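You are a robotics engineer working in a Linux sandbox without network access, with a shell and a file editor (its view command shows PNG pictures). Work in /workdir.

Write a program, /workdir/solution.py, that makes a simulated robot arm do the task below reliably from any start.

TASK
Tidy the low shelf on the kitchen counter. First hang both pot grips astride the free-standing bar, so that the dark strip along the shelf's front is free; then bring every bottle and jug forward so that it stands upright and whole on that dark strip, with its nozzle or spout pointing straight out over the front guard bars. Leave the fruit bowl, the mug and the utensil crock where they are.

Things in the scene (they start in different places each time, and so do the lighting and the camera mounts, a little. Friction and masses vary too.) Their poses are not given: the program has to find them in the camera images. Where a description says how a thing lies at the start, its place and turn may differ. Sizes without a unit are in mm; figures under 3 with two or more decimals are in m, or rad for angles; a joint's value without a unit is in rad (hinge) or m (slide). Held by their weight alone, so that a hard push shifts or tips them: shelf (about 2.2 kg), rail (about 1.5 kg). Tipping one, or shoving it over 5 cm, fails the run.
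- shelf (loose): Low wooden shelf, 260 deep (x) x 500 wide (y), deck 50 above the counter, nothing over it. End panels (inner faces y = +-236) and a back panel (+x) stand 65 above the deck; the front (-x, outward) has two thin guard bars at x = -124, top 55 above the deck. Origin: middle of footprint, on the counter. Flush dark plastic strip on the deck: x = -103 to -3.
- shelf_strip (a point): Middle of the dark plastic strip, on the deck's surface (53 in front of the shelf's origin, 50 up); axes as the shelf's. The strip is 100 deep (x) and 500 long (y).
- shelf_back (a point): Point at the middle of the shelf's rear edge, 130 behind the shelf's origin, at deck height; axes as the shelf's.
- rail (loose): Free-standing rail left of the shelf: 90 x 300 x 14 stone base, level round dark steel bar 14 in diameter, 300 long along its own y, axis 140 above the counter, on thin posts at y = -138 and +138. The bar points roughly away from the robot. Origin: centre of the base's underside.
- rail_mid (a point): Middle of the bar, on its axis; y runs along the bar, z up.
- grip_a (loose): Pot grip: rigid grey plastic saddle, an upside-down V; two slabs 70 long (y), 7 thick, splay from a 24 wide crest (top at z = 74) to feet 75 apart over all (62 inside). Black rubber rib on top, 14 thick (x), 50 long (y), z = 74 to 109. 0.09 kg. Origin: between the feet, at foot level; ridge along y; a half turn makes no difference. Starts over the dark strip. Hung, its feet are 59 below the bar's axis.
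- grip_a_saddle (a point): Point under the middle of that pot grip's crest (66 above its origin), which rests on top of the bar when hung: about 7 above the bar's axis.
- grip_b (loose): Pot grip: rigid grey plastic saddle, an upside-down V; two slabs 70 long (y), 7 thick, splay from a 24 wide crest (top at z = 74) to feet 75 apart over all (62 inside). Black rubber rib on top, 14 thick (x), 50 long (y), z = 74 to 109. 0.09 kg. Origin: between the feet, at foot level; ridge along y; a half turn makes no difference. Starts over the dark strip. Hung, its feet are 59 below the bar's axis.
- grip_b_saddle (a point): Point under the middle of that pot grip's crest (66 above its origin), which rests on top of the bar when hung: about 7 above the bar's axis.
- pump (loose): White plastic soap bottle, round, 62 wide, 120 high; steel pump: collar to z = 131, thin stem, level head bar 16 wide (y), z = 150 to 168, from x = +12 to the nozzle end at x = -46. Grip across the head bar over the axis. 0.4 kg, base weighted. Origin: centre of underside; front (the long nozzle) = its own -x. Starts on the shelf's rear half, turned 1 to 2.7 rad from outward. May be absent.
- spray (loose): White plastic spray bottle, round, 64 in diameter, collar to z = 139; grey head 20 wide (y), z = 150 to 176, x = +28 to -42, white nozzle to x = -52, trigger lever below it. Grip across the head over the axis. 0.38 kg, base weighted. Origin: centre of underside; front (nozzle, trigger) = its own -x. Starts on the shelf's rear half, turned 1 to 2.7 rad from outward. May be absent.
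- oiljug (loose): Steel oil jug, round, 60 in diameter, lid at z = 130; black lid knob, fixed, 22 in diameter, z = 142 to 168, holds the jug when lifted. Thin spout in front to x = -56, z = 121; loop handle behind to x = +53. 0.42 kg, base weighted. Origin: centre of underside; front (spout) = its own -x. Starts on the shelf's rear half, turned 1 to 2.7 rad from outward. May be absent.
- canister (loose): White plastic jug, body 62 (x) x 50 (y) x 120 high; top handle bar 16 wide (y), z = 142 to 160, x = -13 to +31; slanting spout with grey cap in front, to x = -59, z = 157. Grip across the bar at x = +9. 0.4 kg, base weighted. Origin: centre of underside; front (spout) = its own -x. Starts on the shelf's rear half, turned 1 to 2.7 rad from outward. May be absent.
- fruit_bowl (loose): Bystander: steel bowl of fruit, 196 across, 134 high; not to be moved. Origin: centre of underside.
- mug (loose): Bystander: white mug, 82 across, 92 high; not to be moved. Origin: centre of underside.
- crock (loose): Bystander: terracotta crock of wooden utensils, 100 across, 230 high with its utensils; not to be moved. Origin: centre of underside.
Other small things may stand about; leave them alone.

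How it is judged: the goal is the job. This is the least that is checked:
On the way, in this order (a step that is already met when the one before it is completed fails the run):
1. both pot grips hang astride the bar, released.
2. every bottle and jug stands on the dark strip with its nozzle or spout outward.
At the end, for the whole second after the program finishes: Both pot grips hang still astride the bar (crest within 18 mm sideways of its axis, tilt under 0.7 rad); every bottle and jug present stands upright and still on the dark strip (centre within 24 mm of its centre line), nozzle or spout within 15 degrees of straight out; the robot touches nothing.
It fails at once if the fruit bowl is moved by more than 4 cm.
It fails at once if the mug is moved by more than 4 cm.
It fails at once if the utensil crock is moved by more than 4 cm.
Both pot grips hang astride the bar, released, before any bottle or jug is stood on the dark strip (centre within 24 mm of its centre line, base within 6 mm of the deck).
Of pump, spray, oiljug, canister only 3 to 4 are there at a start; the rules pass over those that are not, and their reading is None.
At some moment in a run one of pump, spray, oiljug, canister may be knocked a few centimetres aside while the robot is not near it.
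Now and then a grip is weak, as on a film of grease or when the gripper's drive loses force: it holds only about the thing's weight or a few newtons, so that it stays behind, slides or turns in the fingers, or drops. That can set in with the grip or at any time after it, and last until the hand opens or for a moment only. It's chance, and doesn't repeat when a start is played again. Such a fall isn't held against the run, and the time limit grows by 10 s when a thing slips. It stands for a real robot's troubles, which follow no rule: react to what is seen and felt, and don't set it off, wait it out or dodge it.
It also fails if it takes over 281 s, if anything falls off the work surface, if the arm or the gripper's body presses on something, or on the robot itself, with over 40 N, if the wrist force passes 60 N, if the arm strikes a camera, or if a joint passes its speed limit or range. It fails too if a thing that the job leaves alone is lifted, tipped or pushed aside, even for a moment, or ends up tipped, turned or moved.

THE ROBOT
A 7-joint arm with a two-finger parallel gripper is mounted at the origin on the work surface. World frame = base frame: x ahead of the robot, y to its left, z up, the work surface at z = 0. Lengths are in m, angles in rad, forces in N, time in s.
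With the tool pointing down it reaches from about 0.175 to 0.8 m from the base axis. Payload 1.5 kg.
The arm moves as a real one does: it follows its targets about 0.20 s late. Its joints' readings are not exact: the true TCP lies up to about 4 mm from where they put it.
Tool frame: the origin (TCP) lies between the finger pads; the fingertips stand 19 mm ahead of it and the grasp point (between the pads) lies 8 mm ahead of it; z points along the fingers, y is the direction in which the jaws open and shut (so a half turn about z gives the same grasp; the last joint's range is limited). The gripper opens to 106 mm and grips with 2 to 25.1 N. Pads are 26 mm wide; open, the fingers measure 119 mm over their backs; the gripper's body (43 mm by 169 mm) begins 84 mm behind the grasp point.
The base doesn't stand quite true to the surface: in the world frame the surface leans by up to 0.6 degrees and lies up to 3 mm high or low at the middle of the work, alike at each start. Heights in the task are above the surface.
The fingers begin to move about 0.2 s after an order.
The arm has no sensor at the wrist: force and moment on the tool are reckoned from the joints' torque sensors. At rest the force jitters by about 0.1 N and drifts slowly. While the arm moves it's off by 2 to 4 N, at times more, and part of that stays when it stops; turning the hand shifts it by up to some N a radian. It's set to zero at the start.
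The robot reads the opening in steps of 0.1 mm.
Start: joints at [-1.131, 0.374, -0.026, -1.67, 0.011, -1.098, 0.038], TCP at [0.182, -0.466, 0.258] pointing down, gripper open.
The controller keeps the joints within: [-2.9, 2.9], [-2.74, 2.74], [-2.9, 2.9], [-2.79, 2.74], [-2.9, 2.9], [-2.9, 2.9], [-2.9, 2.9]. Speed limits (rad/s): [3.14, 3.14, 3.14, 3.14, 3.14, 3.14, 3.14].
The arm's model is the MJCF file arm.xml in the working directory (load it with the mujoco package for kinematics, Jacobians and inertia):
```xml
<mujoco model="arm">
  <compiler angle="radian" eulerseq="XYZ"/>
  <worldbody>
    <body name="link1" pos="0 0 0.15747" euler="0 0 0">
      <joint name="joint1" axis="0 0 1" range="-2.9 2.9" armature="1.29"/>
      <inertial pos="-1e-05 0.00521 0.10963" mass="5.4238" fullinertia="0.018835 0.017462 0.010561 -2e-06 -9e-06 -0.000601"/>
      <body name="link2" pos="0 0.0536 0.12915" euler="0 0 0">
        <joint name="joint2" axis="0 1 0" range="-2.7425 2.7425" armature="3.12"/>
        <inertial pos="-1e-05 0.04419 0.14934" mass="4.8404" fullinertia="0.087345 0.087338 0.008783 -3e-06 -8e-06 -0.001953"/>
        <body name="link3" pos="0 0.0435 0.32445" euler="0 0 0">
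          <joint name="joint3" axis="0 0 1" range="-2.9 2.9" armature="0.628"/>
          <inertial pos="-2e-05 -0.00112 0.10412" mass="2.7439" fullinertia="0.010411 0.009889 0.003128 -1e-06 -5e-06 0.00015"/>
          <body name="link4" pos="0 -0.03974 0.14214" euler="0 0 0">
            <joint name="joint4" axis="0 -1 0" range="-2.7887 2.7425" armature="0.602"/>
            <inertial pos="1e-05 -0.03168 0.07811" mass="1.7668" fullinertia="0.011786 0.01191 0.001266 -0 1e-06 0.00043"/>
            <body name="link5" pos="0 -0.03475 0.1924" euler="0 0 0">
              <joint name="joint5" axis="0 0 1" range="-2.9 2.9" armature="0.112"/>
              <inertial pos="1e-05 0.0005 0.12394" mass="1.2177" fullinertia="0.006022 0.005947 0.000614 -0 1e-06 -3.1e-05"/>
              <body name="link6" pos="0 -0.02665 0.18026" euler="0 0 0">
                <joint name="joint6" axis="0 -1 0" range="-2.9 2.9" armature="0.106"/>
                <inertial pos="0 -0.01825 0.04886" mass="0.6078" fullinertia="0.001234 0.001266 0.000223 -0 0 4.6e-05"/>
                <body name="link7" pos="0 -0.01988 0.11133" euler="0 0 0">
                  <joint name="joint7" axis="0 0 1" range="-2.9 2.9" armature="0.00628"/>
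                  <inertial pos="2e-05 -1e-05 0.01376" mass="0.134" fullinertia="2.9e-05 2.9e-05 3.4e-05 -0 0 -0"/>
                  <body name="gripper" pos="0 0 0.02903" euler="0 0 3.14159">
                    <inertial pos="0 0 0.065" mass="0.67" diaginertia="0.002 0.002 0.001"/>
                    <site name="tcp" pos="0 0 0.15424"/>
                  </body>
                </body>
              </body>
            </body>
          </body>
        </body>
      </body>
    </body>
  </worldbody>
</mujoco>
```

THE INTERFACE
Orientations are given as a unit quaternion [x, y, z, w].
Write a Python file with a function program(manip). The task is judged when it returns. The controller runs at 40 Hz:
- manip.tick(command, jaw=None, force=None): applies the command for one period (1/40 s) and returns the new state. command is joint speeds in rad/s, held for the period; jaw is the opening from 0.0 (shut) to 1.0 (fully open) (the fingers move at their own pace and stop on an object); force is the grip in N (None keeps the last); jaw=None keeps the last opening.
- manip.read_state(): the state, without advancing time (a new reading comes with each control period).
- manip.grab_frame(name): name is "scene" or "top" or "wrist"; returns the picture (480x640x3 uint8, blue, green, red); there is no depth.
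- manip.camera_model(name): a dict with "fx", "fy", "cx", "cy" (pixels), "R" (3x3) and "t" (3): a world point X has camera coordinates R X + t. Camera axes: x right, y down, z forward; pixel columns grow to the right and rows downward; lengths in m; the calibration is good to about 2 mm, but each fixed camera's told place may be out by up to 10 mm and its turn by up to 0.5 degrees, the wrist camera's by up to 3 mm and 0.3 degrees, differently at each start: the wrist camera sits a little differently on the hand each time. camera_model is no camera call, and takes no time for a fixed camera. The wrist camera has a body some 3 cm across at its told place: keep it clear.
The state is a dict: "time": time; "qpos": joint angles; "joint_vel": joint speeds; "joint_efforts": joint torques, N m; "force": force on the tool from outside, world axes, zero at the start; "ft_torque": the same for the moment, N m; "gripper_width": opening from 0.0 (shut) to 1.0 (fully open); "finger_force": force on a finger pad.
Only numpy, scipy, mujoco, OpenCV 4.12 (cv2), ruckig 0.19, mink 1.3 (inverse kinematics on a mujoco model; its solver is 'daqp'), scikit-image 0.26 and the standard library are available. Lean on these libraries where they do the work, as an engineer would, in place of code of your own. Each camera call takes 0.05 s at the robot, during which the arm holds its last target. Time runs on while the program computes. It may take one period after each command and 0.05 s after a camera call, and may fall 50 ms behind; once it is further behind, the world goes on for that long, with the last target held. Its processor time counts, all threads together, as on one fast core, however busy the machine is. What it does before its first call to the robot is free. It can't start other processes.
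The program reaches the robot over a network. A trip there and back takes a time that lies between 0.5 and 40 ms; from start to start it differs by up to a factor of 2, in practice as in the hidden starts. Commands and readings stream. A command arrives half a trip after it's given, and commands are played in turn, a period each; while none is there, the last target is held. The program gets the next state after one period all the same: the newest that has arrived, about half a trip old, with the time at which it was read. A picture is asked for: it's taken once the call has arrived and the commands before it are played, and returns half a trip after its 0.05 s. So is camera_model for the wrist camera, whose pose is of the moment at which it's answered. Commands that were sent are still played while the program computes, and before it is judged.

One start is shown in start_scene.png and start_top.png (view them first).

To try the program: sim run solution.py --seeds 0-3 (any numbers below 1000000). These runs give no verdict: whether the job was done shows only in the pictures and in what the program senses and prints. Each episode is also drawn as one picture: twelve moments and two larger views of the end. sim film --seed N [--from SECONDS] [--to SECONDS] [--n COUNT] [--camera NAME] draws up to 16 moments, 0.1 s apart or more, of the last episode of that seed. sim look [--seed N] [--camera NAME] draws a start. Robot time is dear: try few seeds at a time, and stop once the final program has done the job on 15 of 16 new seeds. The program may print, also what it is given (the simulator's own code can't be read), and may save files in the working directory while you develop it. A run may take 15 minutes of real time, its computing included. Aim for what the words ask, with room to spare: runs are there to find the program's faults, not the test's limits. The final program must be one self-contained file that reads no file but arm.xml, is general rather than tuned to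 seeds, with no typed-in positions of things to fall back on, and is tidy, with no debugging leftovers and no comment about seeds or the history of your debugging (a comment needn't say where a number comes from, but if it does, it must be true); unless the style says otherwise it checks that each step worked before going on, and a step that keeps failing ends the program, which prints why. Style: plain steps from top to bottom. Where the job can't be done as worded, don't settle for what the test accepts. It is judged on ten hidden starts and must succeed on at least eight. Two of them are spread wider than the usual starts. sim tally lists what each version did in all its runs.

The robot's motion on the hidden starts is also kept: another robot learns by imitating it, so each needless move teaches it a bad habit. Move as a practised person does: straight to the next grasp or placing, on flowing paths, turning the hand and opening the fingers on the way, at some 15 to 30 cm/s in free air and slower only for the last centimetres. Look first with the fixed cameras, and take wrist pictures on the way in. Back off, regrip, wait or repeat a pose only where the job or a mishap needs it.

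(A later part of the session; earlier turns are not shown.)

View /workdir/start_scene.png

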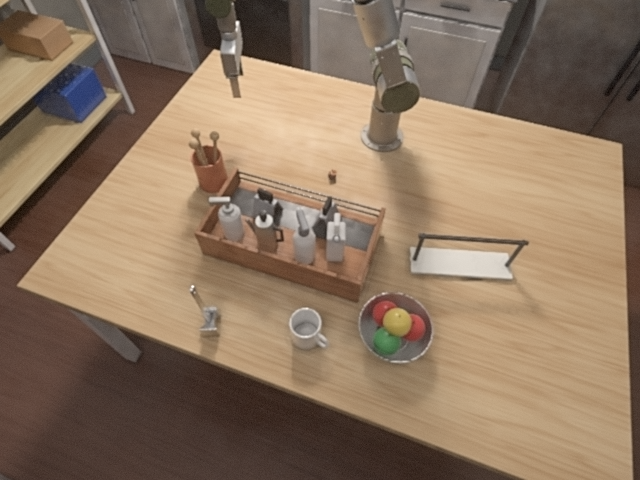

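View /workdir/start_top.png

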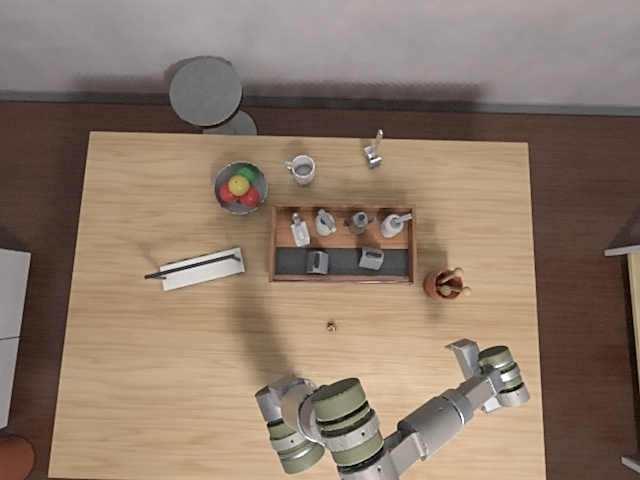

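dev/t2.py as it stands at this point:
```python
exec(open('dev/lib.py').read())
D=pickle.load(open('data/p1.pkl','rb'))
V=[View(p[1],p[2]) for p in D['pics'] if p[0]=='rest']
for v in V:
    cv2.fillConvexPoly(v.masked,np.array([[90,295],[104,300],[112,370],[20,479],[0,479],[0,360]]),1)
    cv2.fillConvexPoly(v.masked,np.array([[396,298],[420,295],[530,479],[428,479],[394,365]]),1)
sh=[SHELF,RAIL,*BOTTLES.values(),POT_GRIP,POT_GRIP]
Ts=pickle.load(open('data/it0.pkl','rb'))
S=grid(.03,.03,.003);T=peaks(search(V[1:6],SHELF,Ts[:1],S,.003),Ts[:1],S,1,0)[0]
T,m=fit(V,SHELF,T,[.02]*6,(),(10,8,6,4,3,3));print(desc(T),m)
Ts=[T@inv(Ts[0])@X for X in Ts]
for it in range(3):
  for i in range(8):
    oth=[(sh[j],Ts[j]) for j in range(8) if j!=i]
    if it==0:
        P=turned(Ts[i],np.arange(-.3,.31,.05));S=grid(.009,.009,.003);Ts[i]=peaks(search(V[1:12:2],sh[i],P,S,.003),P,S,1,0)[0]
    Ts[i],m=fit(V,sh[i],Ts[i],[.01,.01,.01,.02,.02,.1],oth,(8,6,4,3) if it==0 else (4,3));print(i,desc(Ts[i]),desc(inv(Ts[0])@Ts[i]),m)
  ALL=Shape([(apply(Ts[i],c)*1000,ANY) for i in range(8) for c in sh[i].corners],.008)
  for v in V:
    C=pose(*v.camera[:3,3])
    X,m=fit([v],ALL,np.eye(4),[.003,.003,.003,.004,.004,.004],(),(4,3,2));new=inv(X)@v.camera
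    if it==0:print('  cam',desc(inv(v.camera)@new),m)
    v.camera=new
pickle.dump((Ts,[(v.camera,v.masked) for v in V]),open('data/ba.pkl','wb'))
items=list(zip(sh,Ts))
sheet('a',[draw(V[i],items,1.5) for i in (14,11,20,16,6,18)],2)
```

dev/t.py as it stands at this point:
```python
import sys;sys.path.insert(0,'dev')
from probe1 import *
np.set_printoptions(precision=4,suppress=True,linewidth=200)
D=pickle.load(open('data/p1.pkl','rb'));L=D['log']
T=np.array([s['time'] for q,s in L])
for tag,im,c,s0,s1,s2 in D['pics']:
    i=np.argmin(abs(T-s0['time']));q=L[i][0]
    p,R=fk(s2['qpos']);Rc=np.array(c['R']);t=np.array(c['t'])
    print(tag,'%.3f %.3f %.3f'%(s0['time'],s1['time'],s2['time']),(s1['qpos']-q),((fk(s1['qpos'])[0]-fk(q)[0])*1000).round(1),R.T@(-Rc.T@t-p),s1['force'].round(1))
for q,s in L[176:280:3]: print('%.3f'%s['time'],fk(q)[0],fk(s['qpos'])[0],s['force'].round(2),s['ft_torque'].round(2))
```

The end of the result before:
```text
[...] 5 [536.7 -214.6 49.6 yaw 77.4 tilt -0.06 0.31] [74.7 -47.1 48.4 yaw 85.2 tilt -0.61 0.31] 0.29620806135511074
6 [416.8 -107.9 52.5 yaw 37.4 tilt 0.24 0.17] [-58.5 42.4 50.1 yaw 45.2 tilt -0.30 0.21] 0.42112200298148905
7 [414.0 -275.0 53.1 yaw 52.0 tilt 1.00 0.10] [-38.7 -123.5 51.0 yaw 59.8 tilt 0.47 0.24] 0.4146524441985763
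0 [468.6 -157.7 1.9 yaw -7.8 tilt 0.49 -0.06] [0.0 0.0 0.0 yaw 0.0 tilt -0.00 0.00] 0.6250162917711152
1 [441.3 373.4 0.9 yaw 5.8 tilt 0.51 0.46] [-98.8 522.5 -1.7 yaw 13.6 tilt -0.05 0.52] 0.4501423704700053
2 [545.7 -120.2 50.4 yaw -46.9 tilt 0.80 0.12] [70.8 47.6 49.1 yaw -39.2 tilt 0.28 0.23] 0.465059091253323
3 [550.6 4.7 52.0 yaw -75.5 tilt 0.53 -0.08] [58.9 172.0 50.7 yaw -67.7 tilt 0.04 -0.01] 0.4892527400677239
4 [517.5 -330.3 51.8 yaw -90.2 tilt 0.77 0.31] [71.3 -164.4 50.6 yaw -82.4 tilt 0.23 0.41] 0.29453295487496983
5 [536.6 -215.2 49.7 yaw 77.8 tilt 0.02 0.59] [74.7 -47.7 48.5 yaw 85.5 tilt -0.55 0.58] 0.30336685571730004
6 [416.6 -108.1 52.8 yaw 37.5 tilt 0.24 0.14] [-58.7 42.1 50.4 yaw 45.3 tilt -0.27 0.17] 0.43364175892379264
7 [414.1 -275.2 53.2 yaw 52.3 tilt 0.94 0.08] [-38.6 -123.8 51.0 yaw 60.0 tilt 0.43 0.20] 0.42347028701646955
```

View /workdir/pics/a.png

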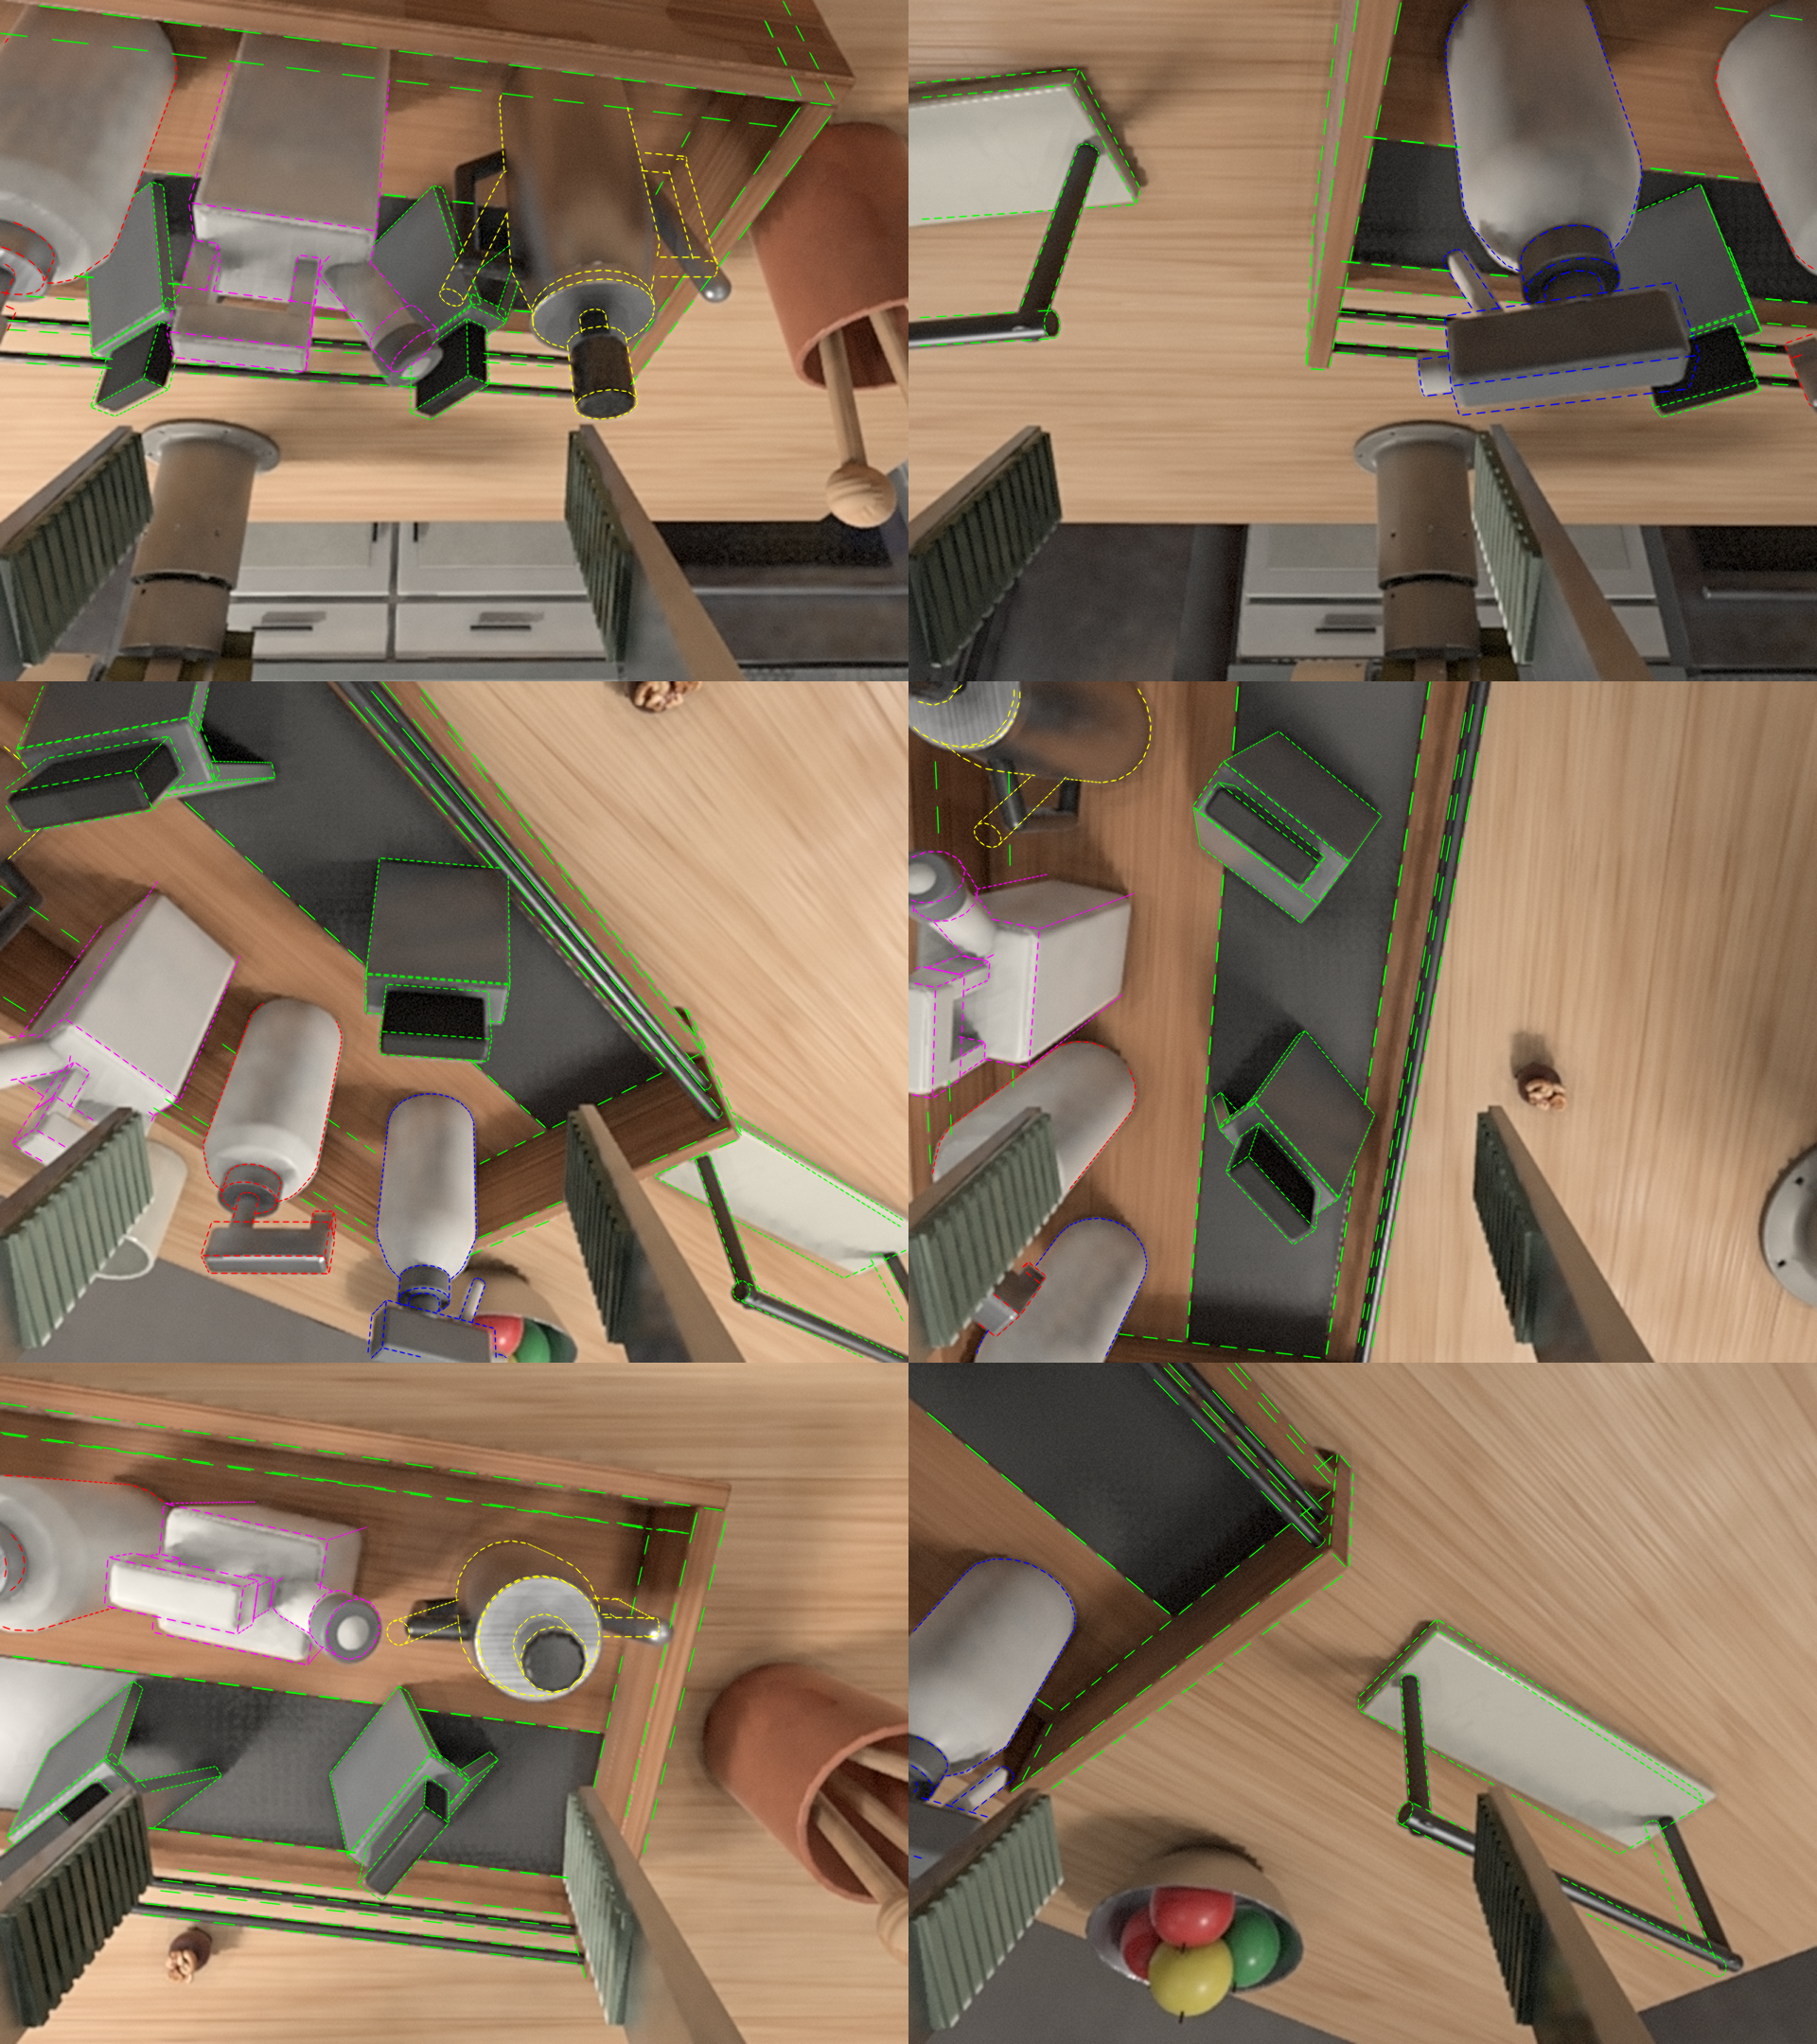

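```bash
cd /workdir; cat > dev/t3.py <<'E'
exec(open('dev/lib.py').read())
from multiprocessing import Pool
D=pickle.load(open('data/p1.pkl','rb'))
V=[View(p[1],p[2]) for p in D['pics'] if p[0]=='rest']
Ts,cams=pickle.load(open('data/ba.pkl','rb'))
for v,(c,m) in zip(V,cams): v.camera,v.masked=c,m
Ts[4]=Ts[4]@pose(yaw=np.pi+.05);Ts[1]=Ts[1]@pose(0,-.14,0,.04)@pose(0,.14)
def rb(x,y,z,e):
    b=box(x,y,z).astype(float);return b-e*np.sign(b-b.mean(0))
M=[("""[box((-3,xb),236,(zd,50)),box((-103,-3),236,(zd,50)),box((xf,-103),236,(zd,50)),box((xb,xc),yb,(z0,115)),box((xe,xb),(236,yo),(0,115)),box((xe,xb),(-yo,-236),(0,115)),rod((-124,-236,z1),(-124,236,z1),r),rod((-124,-236,z2),(-124,236,z2),r)]""",dict(xb=130,xc=142,zd=36,xf=-130,yb=250,z0=0,xe=-130,yo=250,z1=102,z2=78,r=3)),
("[rb(45,150,(0,14),e),rod((0,-150,140),(0,150,140),7),rod((0,-138,14),(0,-138,140),r),rod((0,138,14),(0,138,140),r)]",dict(e=0,r=6)),
("[lathe((r0,0),(31,z0),(31,z1),(r2,z2),(r3,120)),lathe((rc,120),(rc,131)),rod((0,0,131),(0,0,150),rs),rb((-46,12),8,(150,168),e),box((-46+e,xn),wn,(zn,150))]",dict(r0=29,z0=4,z1=104,r2=25,z2=117,r3=15,rc=14,rs=5,e=.5,xn=-36,wn=5,zn=142)),
("[lathe((r0,0),(32,z0),(32,z1),(r2,z2),(r3,z3)),lathe((rc,z3),(rc,139)),rod((0,0,139),(0,0,150),rs),rb((-42,28),10,(150,176),e),rod((-52,0,zn),(-41,0,zn),rn),rod((xa,0,150),(xb,0,zb),rt)]",dict(r0=30,z0=4,z1=95,r2=24,z2=114,r3=14,z3=125,rc=15,rs=9,e=1,zn=165,rn=6,xa=-26,xb=-38,zb=118,rt=4)),
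("[lathe((30,0),(30,z1),(r2,zl)),lathe((rl,zl),(rl,130)),rod((0,0,130),(0,0,142),rs),rod((0,0,142),(0,0,168),rk),rod((xa,0,za),(xb,0,zb),rp),rod((25,0,zh),(xh+3,0,zh2),rh),rod((xh,0,zg2),(xh,0,zh2),rh),rod((28,0,zg),(xh+3,0,zg2),rh)]",dict(z1=100,r2=22,zl=126,rl=23,rs=5,rk=11,xa=-27,za=55,xb=-54,zb=121,rp=4.5,zh=105,zh2=105,zg=42,zg2=45,xh=49,rh=4)),
("[rb(31,25,(0,120),e),rb((-13,31),8,(142,160),f),box((a,b),w,(119,143)),box((c,d),w,(119,143)),rod((xa,0,116),(xb,0,zb),rp),rod((xb,0,zb),(xc,0,zc),rc)]",dict(e=1,f=.7,a=-13,b=-5,c=23,d=31,w=6,xa=-20,xb=-42,zb=142,rp=9,xc=-50,zc=151,rc=11))]
def mk(i,p=None):
    return Shape([(np.array(c,float),ANY) for c in eval(M[i][0],globals(),p or M[i][1])],.02 if i==0 else .005)
def opt(i):
    oth=[(sh[j],Ts[j]) for j in range(8) if j!=i];p=dict(M[i][1])
    VV=[v for v in V if len(outline(v,sh[i],Ts[i],oth)[0])>40]
    def f(p,w):
        s=mk(i,p);a=b=0
        for v in VV:
            _,px,n,l=outline(v,s,Ts[i],oth)
            e,st=nearest_edges(v,px,n,6);a+=l@(st/(1+(e/w)**2));b+=l.sum()
        return a/b
    for d,w in (((2,3),(1,2)) if it==0 else ((1,1.5),(.4,1))):
        best=f(p,w)
        for k in p:
            for sg in (1,-1):
                for _ in range(3):
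                    q=dict(p);q[k]=round(q[k]+sg*d*(.4 if k[0] in 'efrw' else 1),2);x=f(q,w)
                    if x>best+3e-4:best,p=x,q
                    else:break
    return p,best
for it in range(2):
  sh=[mk(i) for i in range(6)]+[POT_GRIP]*2
  for _ in range(3):
    for i in range(8):
      Ts[i],m=fit(V,sh[i],Ts[i],[.01,.01,.01,.02,.02,.1],[(sh[j],Ts[j]) for j in range(8) if j!=i],(6,4,3))
    ALL=Shape([(apply(Ts[i],c)*1000,ANY) for i in range(8) for c in sh[i].corners],.008)
    for v in V:
      X,m=fit([v],ALL,np.eye(4),[.003,.003,.003,.004,.004,.004],(),(4,3,2));v.camera=inv(X)@v.camera
  for T in Ts:print(desc(inv(Ts[0])@T))
  with Pool(4) as P:
    for i,(p,b) in enumerate(P.map(opt,range(6),1)): M[i]=(M[i][0],p);print(i,p,b)
sh=[mk(i) for i in range(6)]+[POT_GRIP]*2
pickle.dump((Ts,[(v.camera,v.masked) for v in V]),open('data/ba2.pkl','wb'))
items=list(zip(sh,Ts))
sheet('a',[draw(V[i],items,1.5) for i in (14,12,20,16,6,18)],2)
E
time python dev/t3.py
```

View /workdir/pics/a.png

```text
[0.0 0.0 0.0 yaw 0.0 tilt -0.00 0.00]
[-105.7 521.0 0.3 yaw 16.4 tilt 0.66 0.36]
[70.9 47.7 49.5 yaw -39.3 tilt 0.36 0.16]
[58.8 171.9 50.5 yaw -66.8 tilt 0.30 0.17]
[71.3 -164.4 51.2 yaw 99.0 tilt 0.28 0.40]
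[73.1 -47.3 49.9 yaw 85.4 tilt 0.27 0.58]
[-58.7 41.9 50.4 yaw 45.4 tilt -0.45 -0.06]
[-38.8 -124.0 50.9 yaw 60.3 tilt 0.55 -0.27]
multiprocessing.pool.RemoteTraceback: 
"""
Traceback (most recent call last):
  File "/workdir/dev/t3.py", line 32, in opt
    q=dict(p);q[k]=round(q[k]+sg*d*(.4 if k[0] in 'efrw' else 1),2);x=f(q,w)
                                                                      ~^^^^^
  File "/workdir/dev/t3.py", line 22, in f
    s=mk(i,p);a=b=0
  File "/workdir/dev/t3.py", line 17, in mk
    return Shape([(np.array(c,float),ANY) for c in eval(M[i][0],globals(),p or M[i][1])],.02 if i==0 else .005)
  File "dev/b_shapes.py", line 31, in __init__
    hull = ConvexHull(corners)
  File "scipy/spatial/_qhull.pyx", line 2492, in scipy.spatial._qhull.ConvexHull.__init__
  File "scipy/spatial/_qhull.pyx", line 356, in scipy.spatial._qhull._Qhull.__init__
scipy.spatial._qhull.QhullError: QH6154 Qhull precision error: Initial simplex is flat (facet 1 is coplanar with the interior point)

While executing:  | qhull i Qt
Options selected for Qhull 2020.2.r 2020/08/31:
  run-id 247802124  incidence  Qtriangulate  _pre-merge  _zero-centrum
  _max-width 0.046  Error-roundoff 1.5e-16  _one-merge 1e-15
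  _near-inside 5.2e-15  Visible-distance 2.9e-16  U-max-coplanar 2.9e-16
  Width-outside 5.9e-16  _wide-facet 1.8e-15  _maxoutside 1.2e-15

The input to qhull appears to be less than 3 dimensional, or a
computation has overflowed.

Qhull could not construct a clearly convex simplex from points:
- p5(v4): 1.4e-18 0.023  0.13
- p15(v3): -4.2e-18 -0.023  0.13
- p0(v2): 0.023     0  0.13
- p10(v1): -0.023 2.8e-18  0.13

The center point is coplanar with a facet, or a vertex is coplanar
with a neighboring facet.  The maximum round off error for
computing distances is 1.5e-16.  The center point, facets and distances
to the center point are as follows:

center point -8.674e-19 7.042e-19     0.13

facet p15 p0 p10 distance=    0
facet p5 p0 p10 distance=    0
facet p5 p15 p10 distance=    0
facet p5 p15 p0 distance=    0

These points either have a maximum or minimum x-coordinate, or
they maximize the determinant for k coordinates.  Trial points
are first selected from points that maximize a coordinate.

The min and max coordinates for each dimension are:
  0:    -0.023     0.023  difference= 0.046
  1:    -0.023     0.023  difference= 0.046
  2:      0.13      0.13  difference=    0

If the input should be full dimensional, you have several options that
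may determine an initial simplex:
  - use 'QJ'  to joggle the input and make it full dimensional
  - use 'QbB' to scale the points to the unit cube
  - use 'QR0' to randomly rotate the input for different maximum points
  - use 'Qs'  to search all points for the initial simplex
  - use 'En'  to specify a maximum roundoff error less than 1.5e-16.
  - trace execution with 'T3' to see the determinant for each point.

If the input is lower dimensional:
  - use 'QJ' to joggle the input and make it full dimensional
  - use 'Qbk:0Bk:0' to delete coordinate k from the input.  You should
    pick the coordinate with the least range.  The hull will have the
    correct topology.
  - determine the flat containing the points, rotate the points
    into a coordinate plane, and delete the other coordinates.
  - add one or more points to make the input full dimensional.

"""

The above exception was the direct cause of the following exception:

Traceback (most recent call last):
  File "/workdir/dev/t3.py", line 46, in <module>
    for i,(p,b) in enumerate(P.map(opt,range(6),1)): M[i]=(M[i][0],p);print(i,p,b)
                             ~~~~~^^^^^^^^^^^^^^^^
scipy.spatial._qhull.QhullError: QH6154 Qhull precision error: Initial simplex is flat (facet 1 is coplanar with the interior point)

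While executing:  | qhull i Qt
Options selected for Qhull 2020.2.r 2020/08/31:
  run-id 247802124  incidence  Qtriangulate  _pre-merge  _zero-centrum
  _max-width 0.046  Error-roundoff 1.5e-16  _one-merge 1e-15
  _near-inside 5.2e-15  Visible-distance 2.9e-16  U-max-coplanar 2.9e-16
  Width-outside 5.9e-16  _wide-facet 1.8e-15  _maxoutside 1.2e-15

The input to qhull appears to be less than 3 dimensional, or a
computation has overflowed.

Qhull could not construct a clearly convex simplex from points:
- p5(v4): 1.4e-18 0.023  0.13
- p15(v3): -4.2e-18 -0.023  0.13
- p0(v2): 0.023     0  0.13
- p10(v1): -0.023 2.8e-18  0.13

The center point is coplanar with a facet, or a vertex is coplanar
with a neighboring facet.  The maximum round off error for
computing distances is 1.5e-16.  The center point, facets and distances
to the center point are as follows:

center point -8.674e-19 7.042e-19     0.13

facet p15 p0 p10 distance=    0
facet p5 p0 p10 distance=    0
facet p5 p15 p10 distance=    0
facet p5 p15 p0 distance=    0

These points either have a maximum or minimum x-coordinate, or
they maximize the determinant for k coordinates.  Trial points
are first selected from points that maximize a coordinate.

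The min and max coordinates for each dimension are:
  0:    -0.023     0.023  difference= 0.046
  1:    -0.023     0.023  difference= 0.046
  2:      0.13      0.13  difference=    0

If the input should be full dimensional, you have several options that
may determine an initial simplex:
  - use 'QJ'  to joggle the input and make it full dimensional
  - use 'QbB' to scale the points to the unit cube
  - use 'QR0' to randomly rotate the input for different maximum points
  - use 'Qs'  to search all points for the initial simplex
  - use 'En'  to specify a maximum roundoff error less than 1.5e-16.
  - trace execution with 'T3' to see the determinant for each point.

If the input is lower dimensional:
  - use 'QJ' to joggle the input and make it full dimensional
  - use 'Qbk:0Bk:0' to delete coordinate k from the input.  You should
    pick the coordinate with the least range.  The hull will have the
    correct topology.
  - determine the flat containing the points, rotate the points
    into a coordinate plane, and delete the other coordinates.
  - add one or more points to make the input full dimensional.


real	0m18.878s
user	0m29.277s
sys	0m1.791s
```

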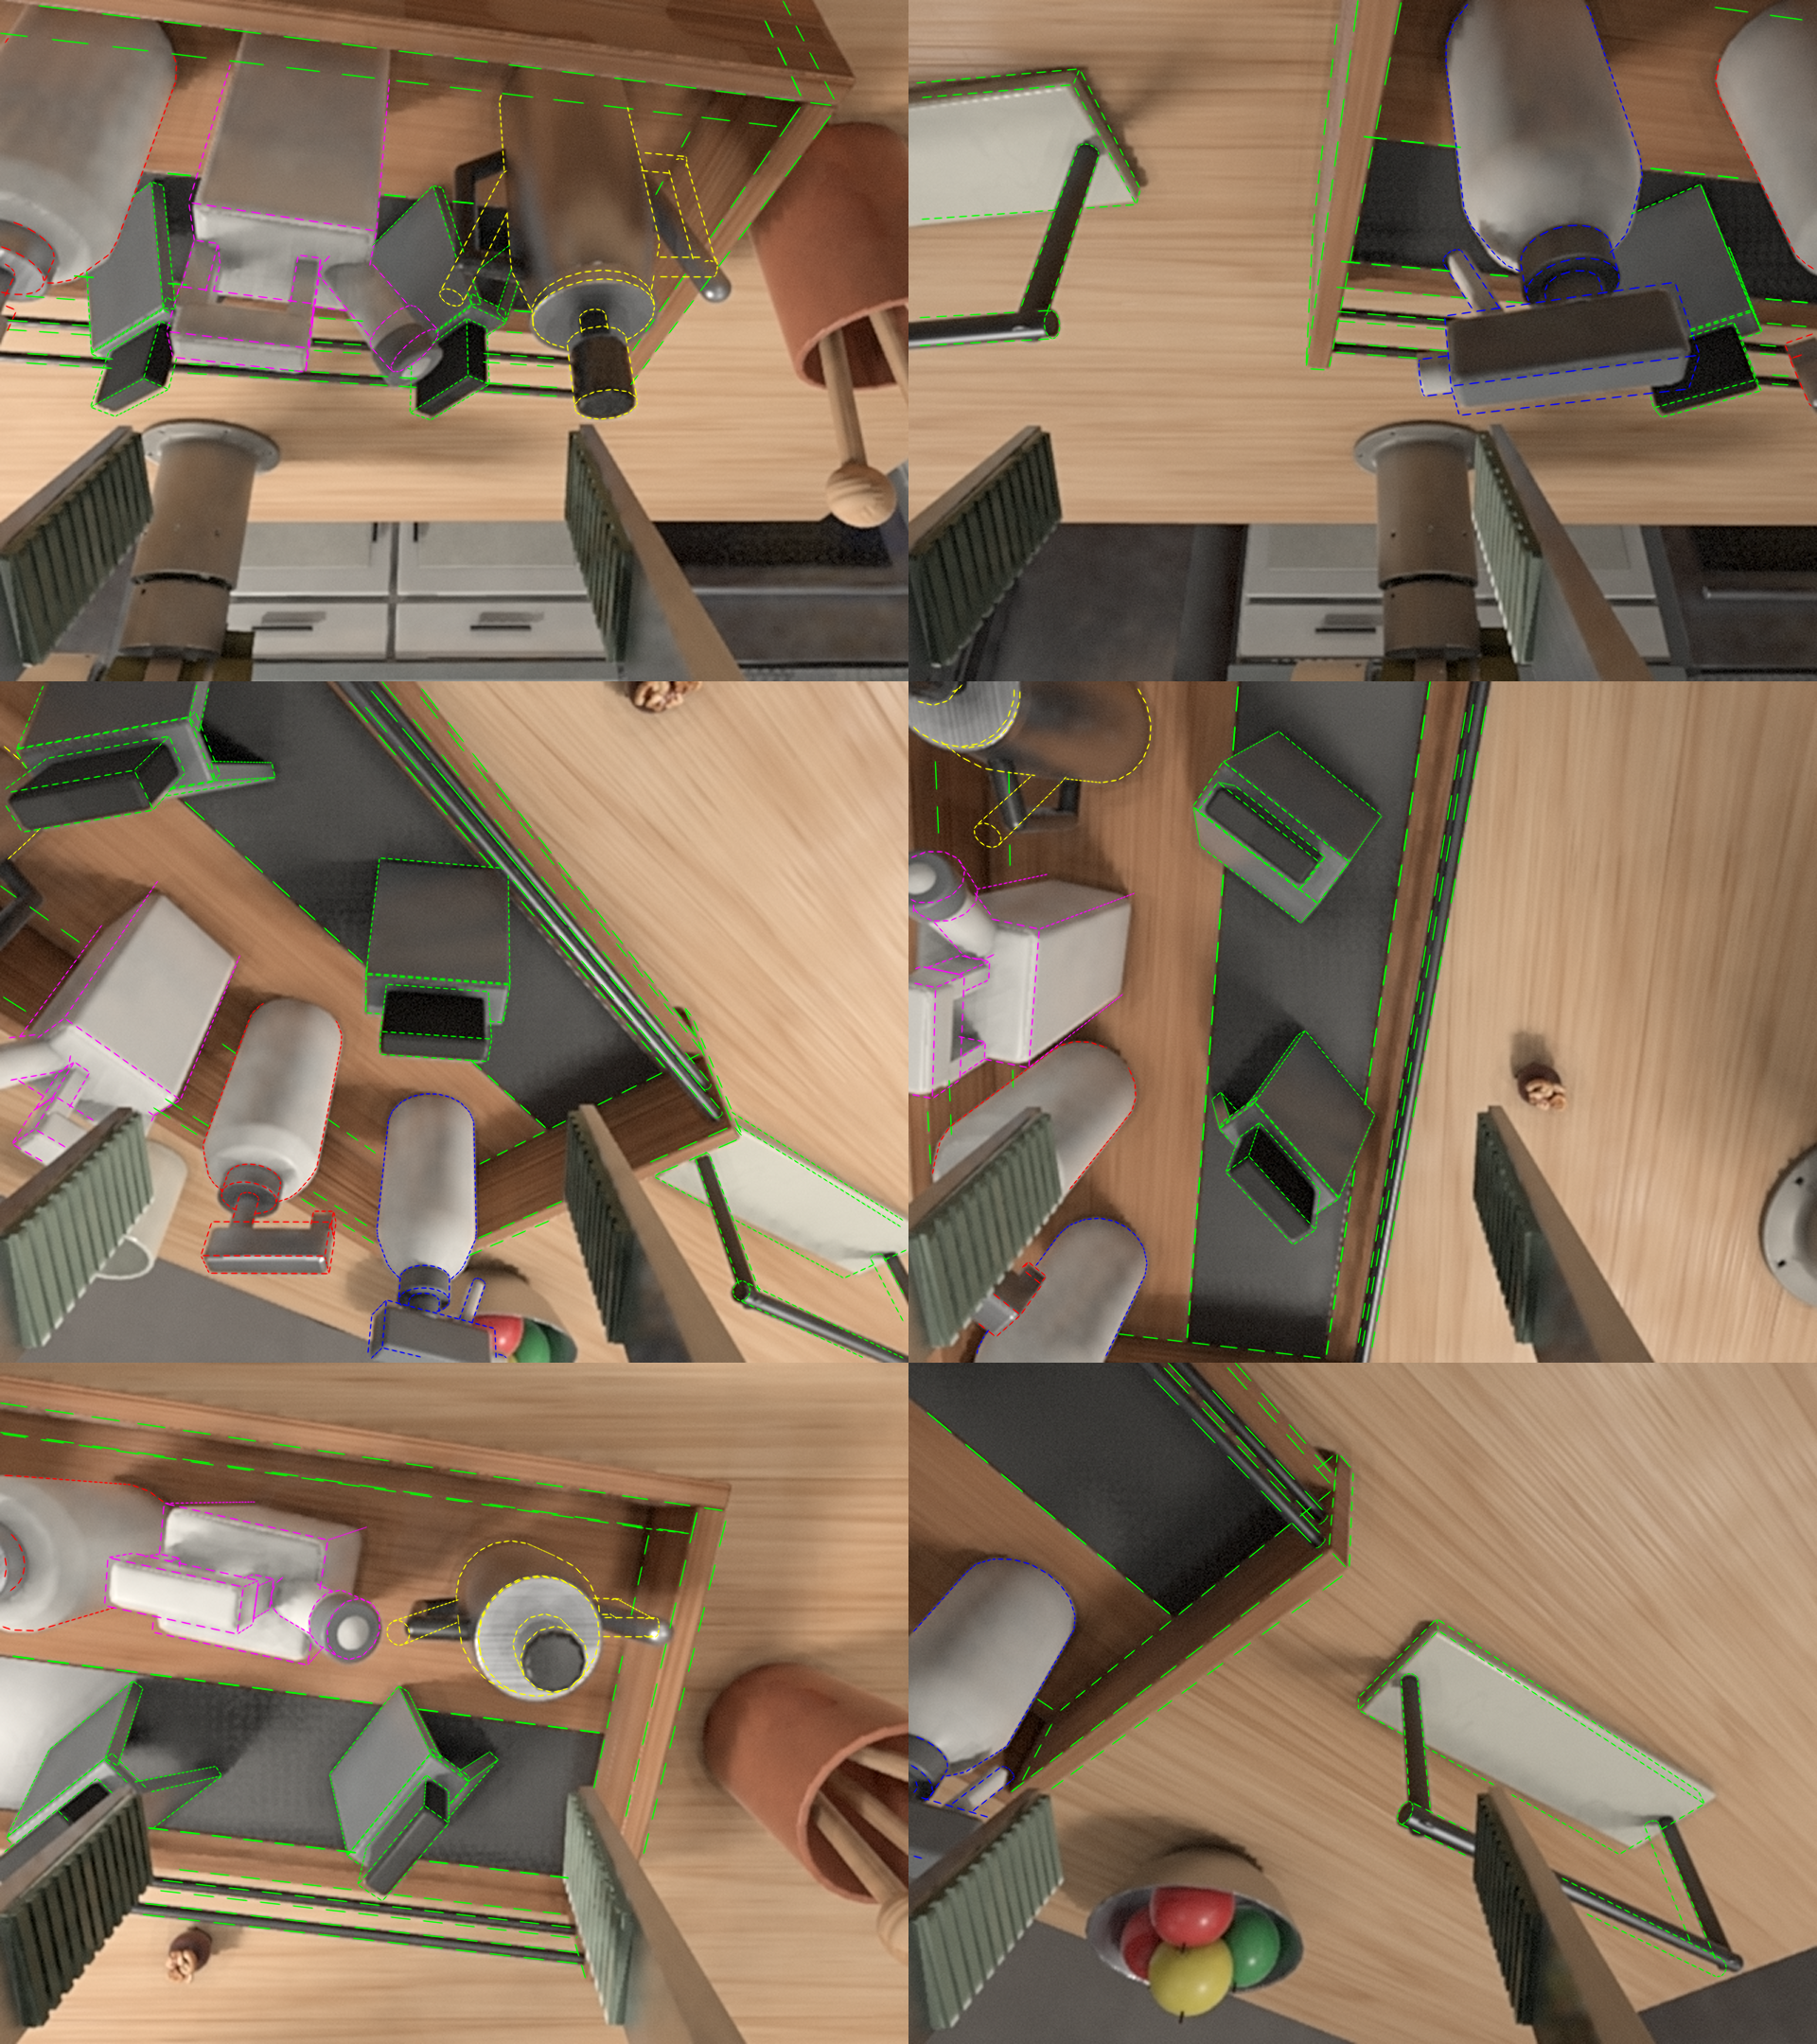

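```bash
cd /workdir; python - <<'E'
s=open('dev/t3.py').read()
s=s.replace("        s=mk(i,p);a=b=0\n","        try:s=mk(i,p);a=b=0\n        except Exception:return 0\n")
open('dev/t3.py','w').write(s)
E
time python dev/t3.py 2>&1 | tail -40
```

View /workdir/pics/a.png

```text
[0.0 0.0 0.0 yaw 0.0 tilt -0.00 0.00]
[-105.7 521.0 0.3 yaw 16.4 tilt 0.66 0.36]
[70.9 47.7 49.5 yaw -39.3 tilt 0.36 0.16]
[58.8 171.9 50.5 yaw -66.8 tilt 0.30 0.17]
[71.3 -164.4 51.2 yaw 99.0 tilt 0.28 0.40]
[73.1 -47.3 49.9 yaw 85.4 tilt 0.27 0.58]
[-58.7 41.9 50.4 yaw 45.4 tilt -0.45 -0.06]
[-38.8 -124.0 50.9 yaw 60.3 tilt 0.55 -0.27]
0 {'xb': 130, 'xc': 142, 'zd': 34, 'xf': -130, 'yb': 251, 'z0': 0, 'xe': -129, 'yo': 249, 'z1': 102, 'z2': 75, 'r': 3} 0.8028548002491819
1 {'e': 0.8, 'r': 6} 0.7582006141714396
2 {'r0': 28.2, 'z0': 3, 'z1': 107, 'r2': 25, 'z2': 117, 'r3': 15, 'rc': 15.6, 'rs': 5.4, 'e': 0.9, 'xn': -36, 'wn': 4.6, 'zn': 142} 0.6609922779711356
3 {'r0': 30.4, 'z0': 2, 'z1': 96, 'r2': 25.6, 'z2': 114, 'r3': 14, 'z3': 125, 'rc': 15.8, 'rs': 7.4, 'e': 1, 'zn': 165, 'rn': 6.8, 'xa': -26, 'xb': -36, 'zb': 118, 'rt': 4.4} 0.6669702994513235
4 {'z1': 91, 'r2': 24.4, 'zl': 129, 'rl': 24.2, 'rs': 5.8, 'rk': 10.2, 'xa': -29, 'za': 52, 'xb': -48, 'zb': 119, 'rp': 4.9, 'zh': 108, 'zh2': 103, 'zg': 41, 'zg2': 51, 'xh': 48, 'rh': 4.4} 0.6247065859968116
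5 {'e': 0.6, 'f': 0.7, 'a': -12, 'b': -4, 'c': 21, 'd': 30, 'w': 6.4, 'xa': -22, 'xb': -42, 'zb': 144, 'rp': 9.4, 'xc': -50, 'zc': 151, 'rc': 10.2} 0.4834149800506147
[0.0 -0.0 0.0 yaw -0.0 tilt -0.00 -0.00]
[-105.3 521.7 1.1 yaw 16.4 tilt 0.43 -0.06]
[70.9 47.5 49.7 yaw -38.8 tilt 0.31 0.14]
[58.9 172.0 50.6 yaw -66.6 tilt 0.28 0.04]
[71.4 -164.2 51.2 yaw 98.6 tilt -0.03 0.31]
[73.4 -47.7 49.6 yaw 85.7 tilt 0.19 0.59]
[-58.7 41.8 50.3 yaw 45.4 tilt -0.45 -0.13]
[-38.5 -124.0 51.4 yaw 60.4 tilt 0.05 -0.69]
0 {'xb': 130, 'xc': 142, 'zd': 34, 'xf': -130, 'yb': 250.6, 'z0': 0, 'xe': -129, 'yo': 248.6, 'z1': 102, 'z2': 75, 'r': 3} 0.7144023850942094
1 {'e': 0.8, 'r': 6} 0.6585776187914273
2 {'r0': 28.2, 'z0': 2.4, 'z1': 107, 'r2': 25.16, 'z2': 117, 'r3': 15, 'rc': 15.92, 'rs': 5.8, 'e': 0.74, 'xn': -36, 'wn': 5.0, 'zn': 142.4} 0.5602105987048366
3 {'r0': 30.4, 'z0': 2, 'z1': 96, 'r2': 25.6, 'z2': 114, 'r3': 14, 'z3': 125.4, 'rc': 15.8, 'rs': 7.4, 'e': 0.84, 'zn': 164.6, 'rn': 6.96, 'xa': -25.6, 'xb': -36, 'zb': 118.8, 'rt': 4.4} 0.5589315187414143
4 {'z1': 86.8, 'r2': 24.24, 'zl': 129.4, 'rl': 24.2, 'rs': 5.4, 'rk': 10.04, 'xa': -30, 'za': 52, 'xb': -48, 'zb': 118.6, 'rp': 5.3, 'zh': 107.4, 'zh2': 100, 'zg': 40, 'zg2': 50, 'xh': 48, 'rh': 4.4} 0.589639743372711
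5 {'e': 0.6, 'f': 0.7, 'a': -12, 'b': -4.4, 'c': 21.4, 'd': 30, 'w': 6.8, 'xa': -22.4, 'xb': -42, 'zb': 144.8, 'rp': 9.24, 'xc': -50, 'zc': 152.4, 'rc': 10.2} 0.36978802630141033

real	0m42.906s
user	1m15.633s
sys	0m3.223s
```

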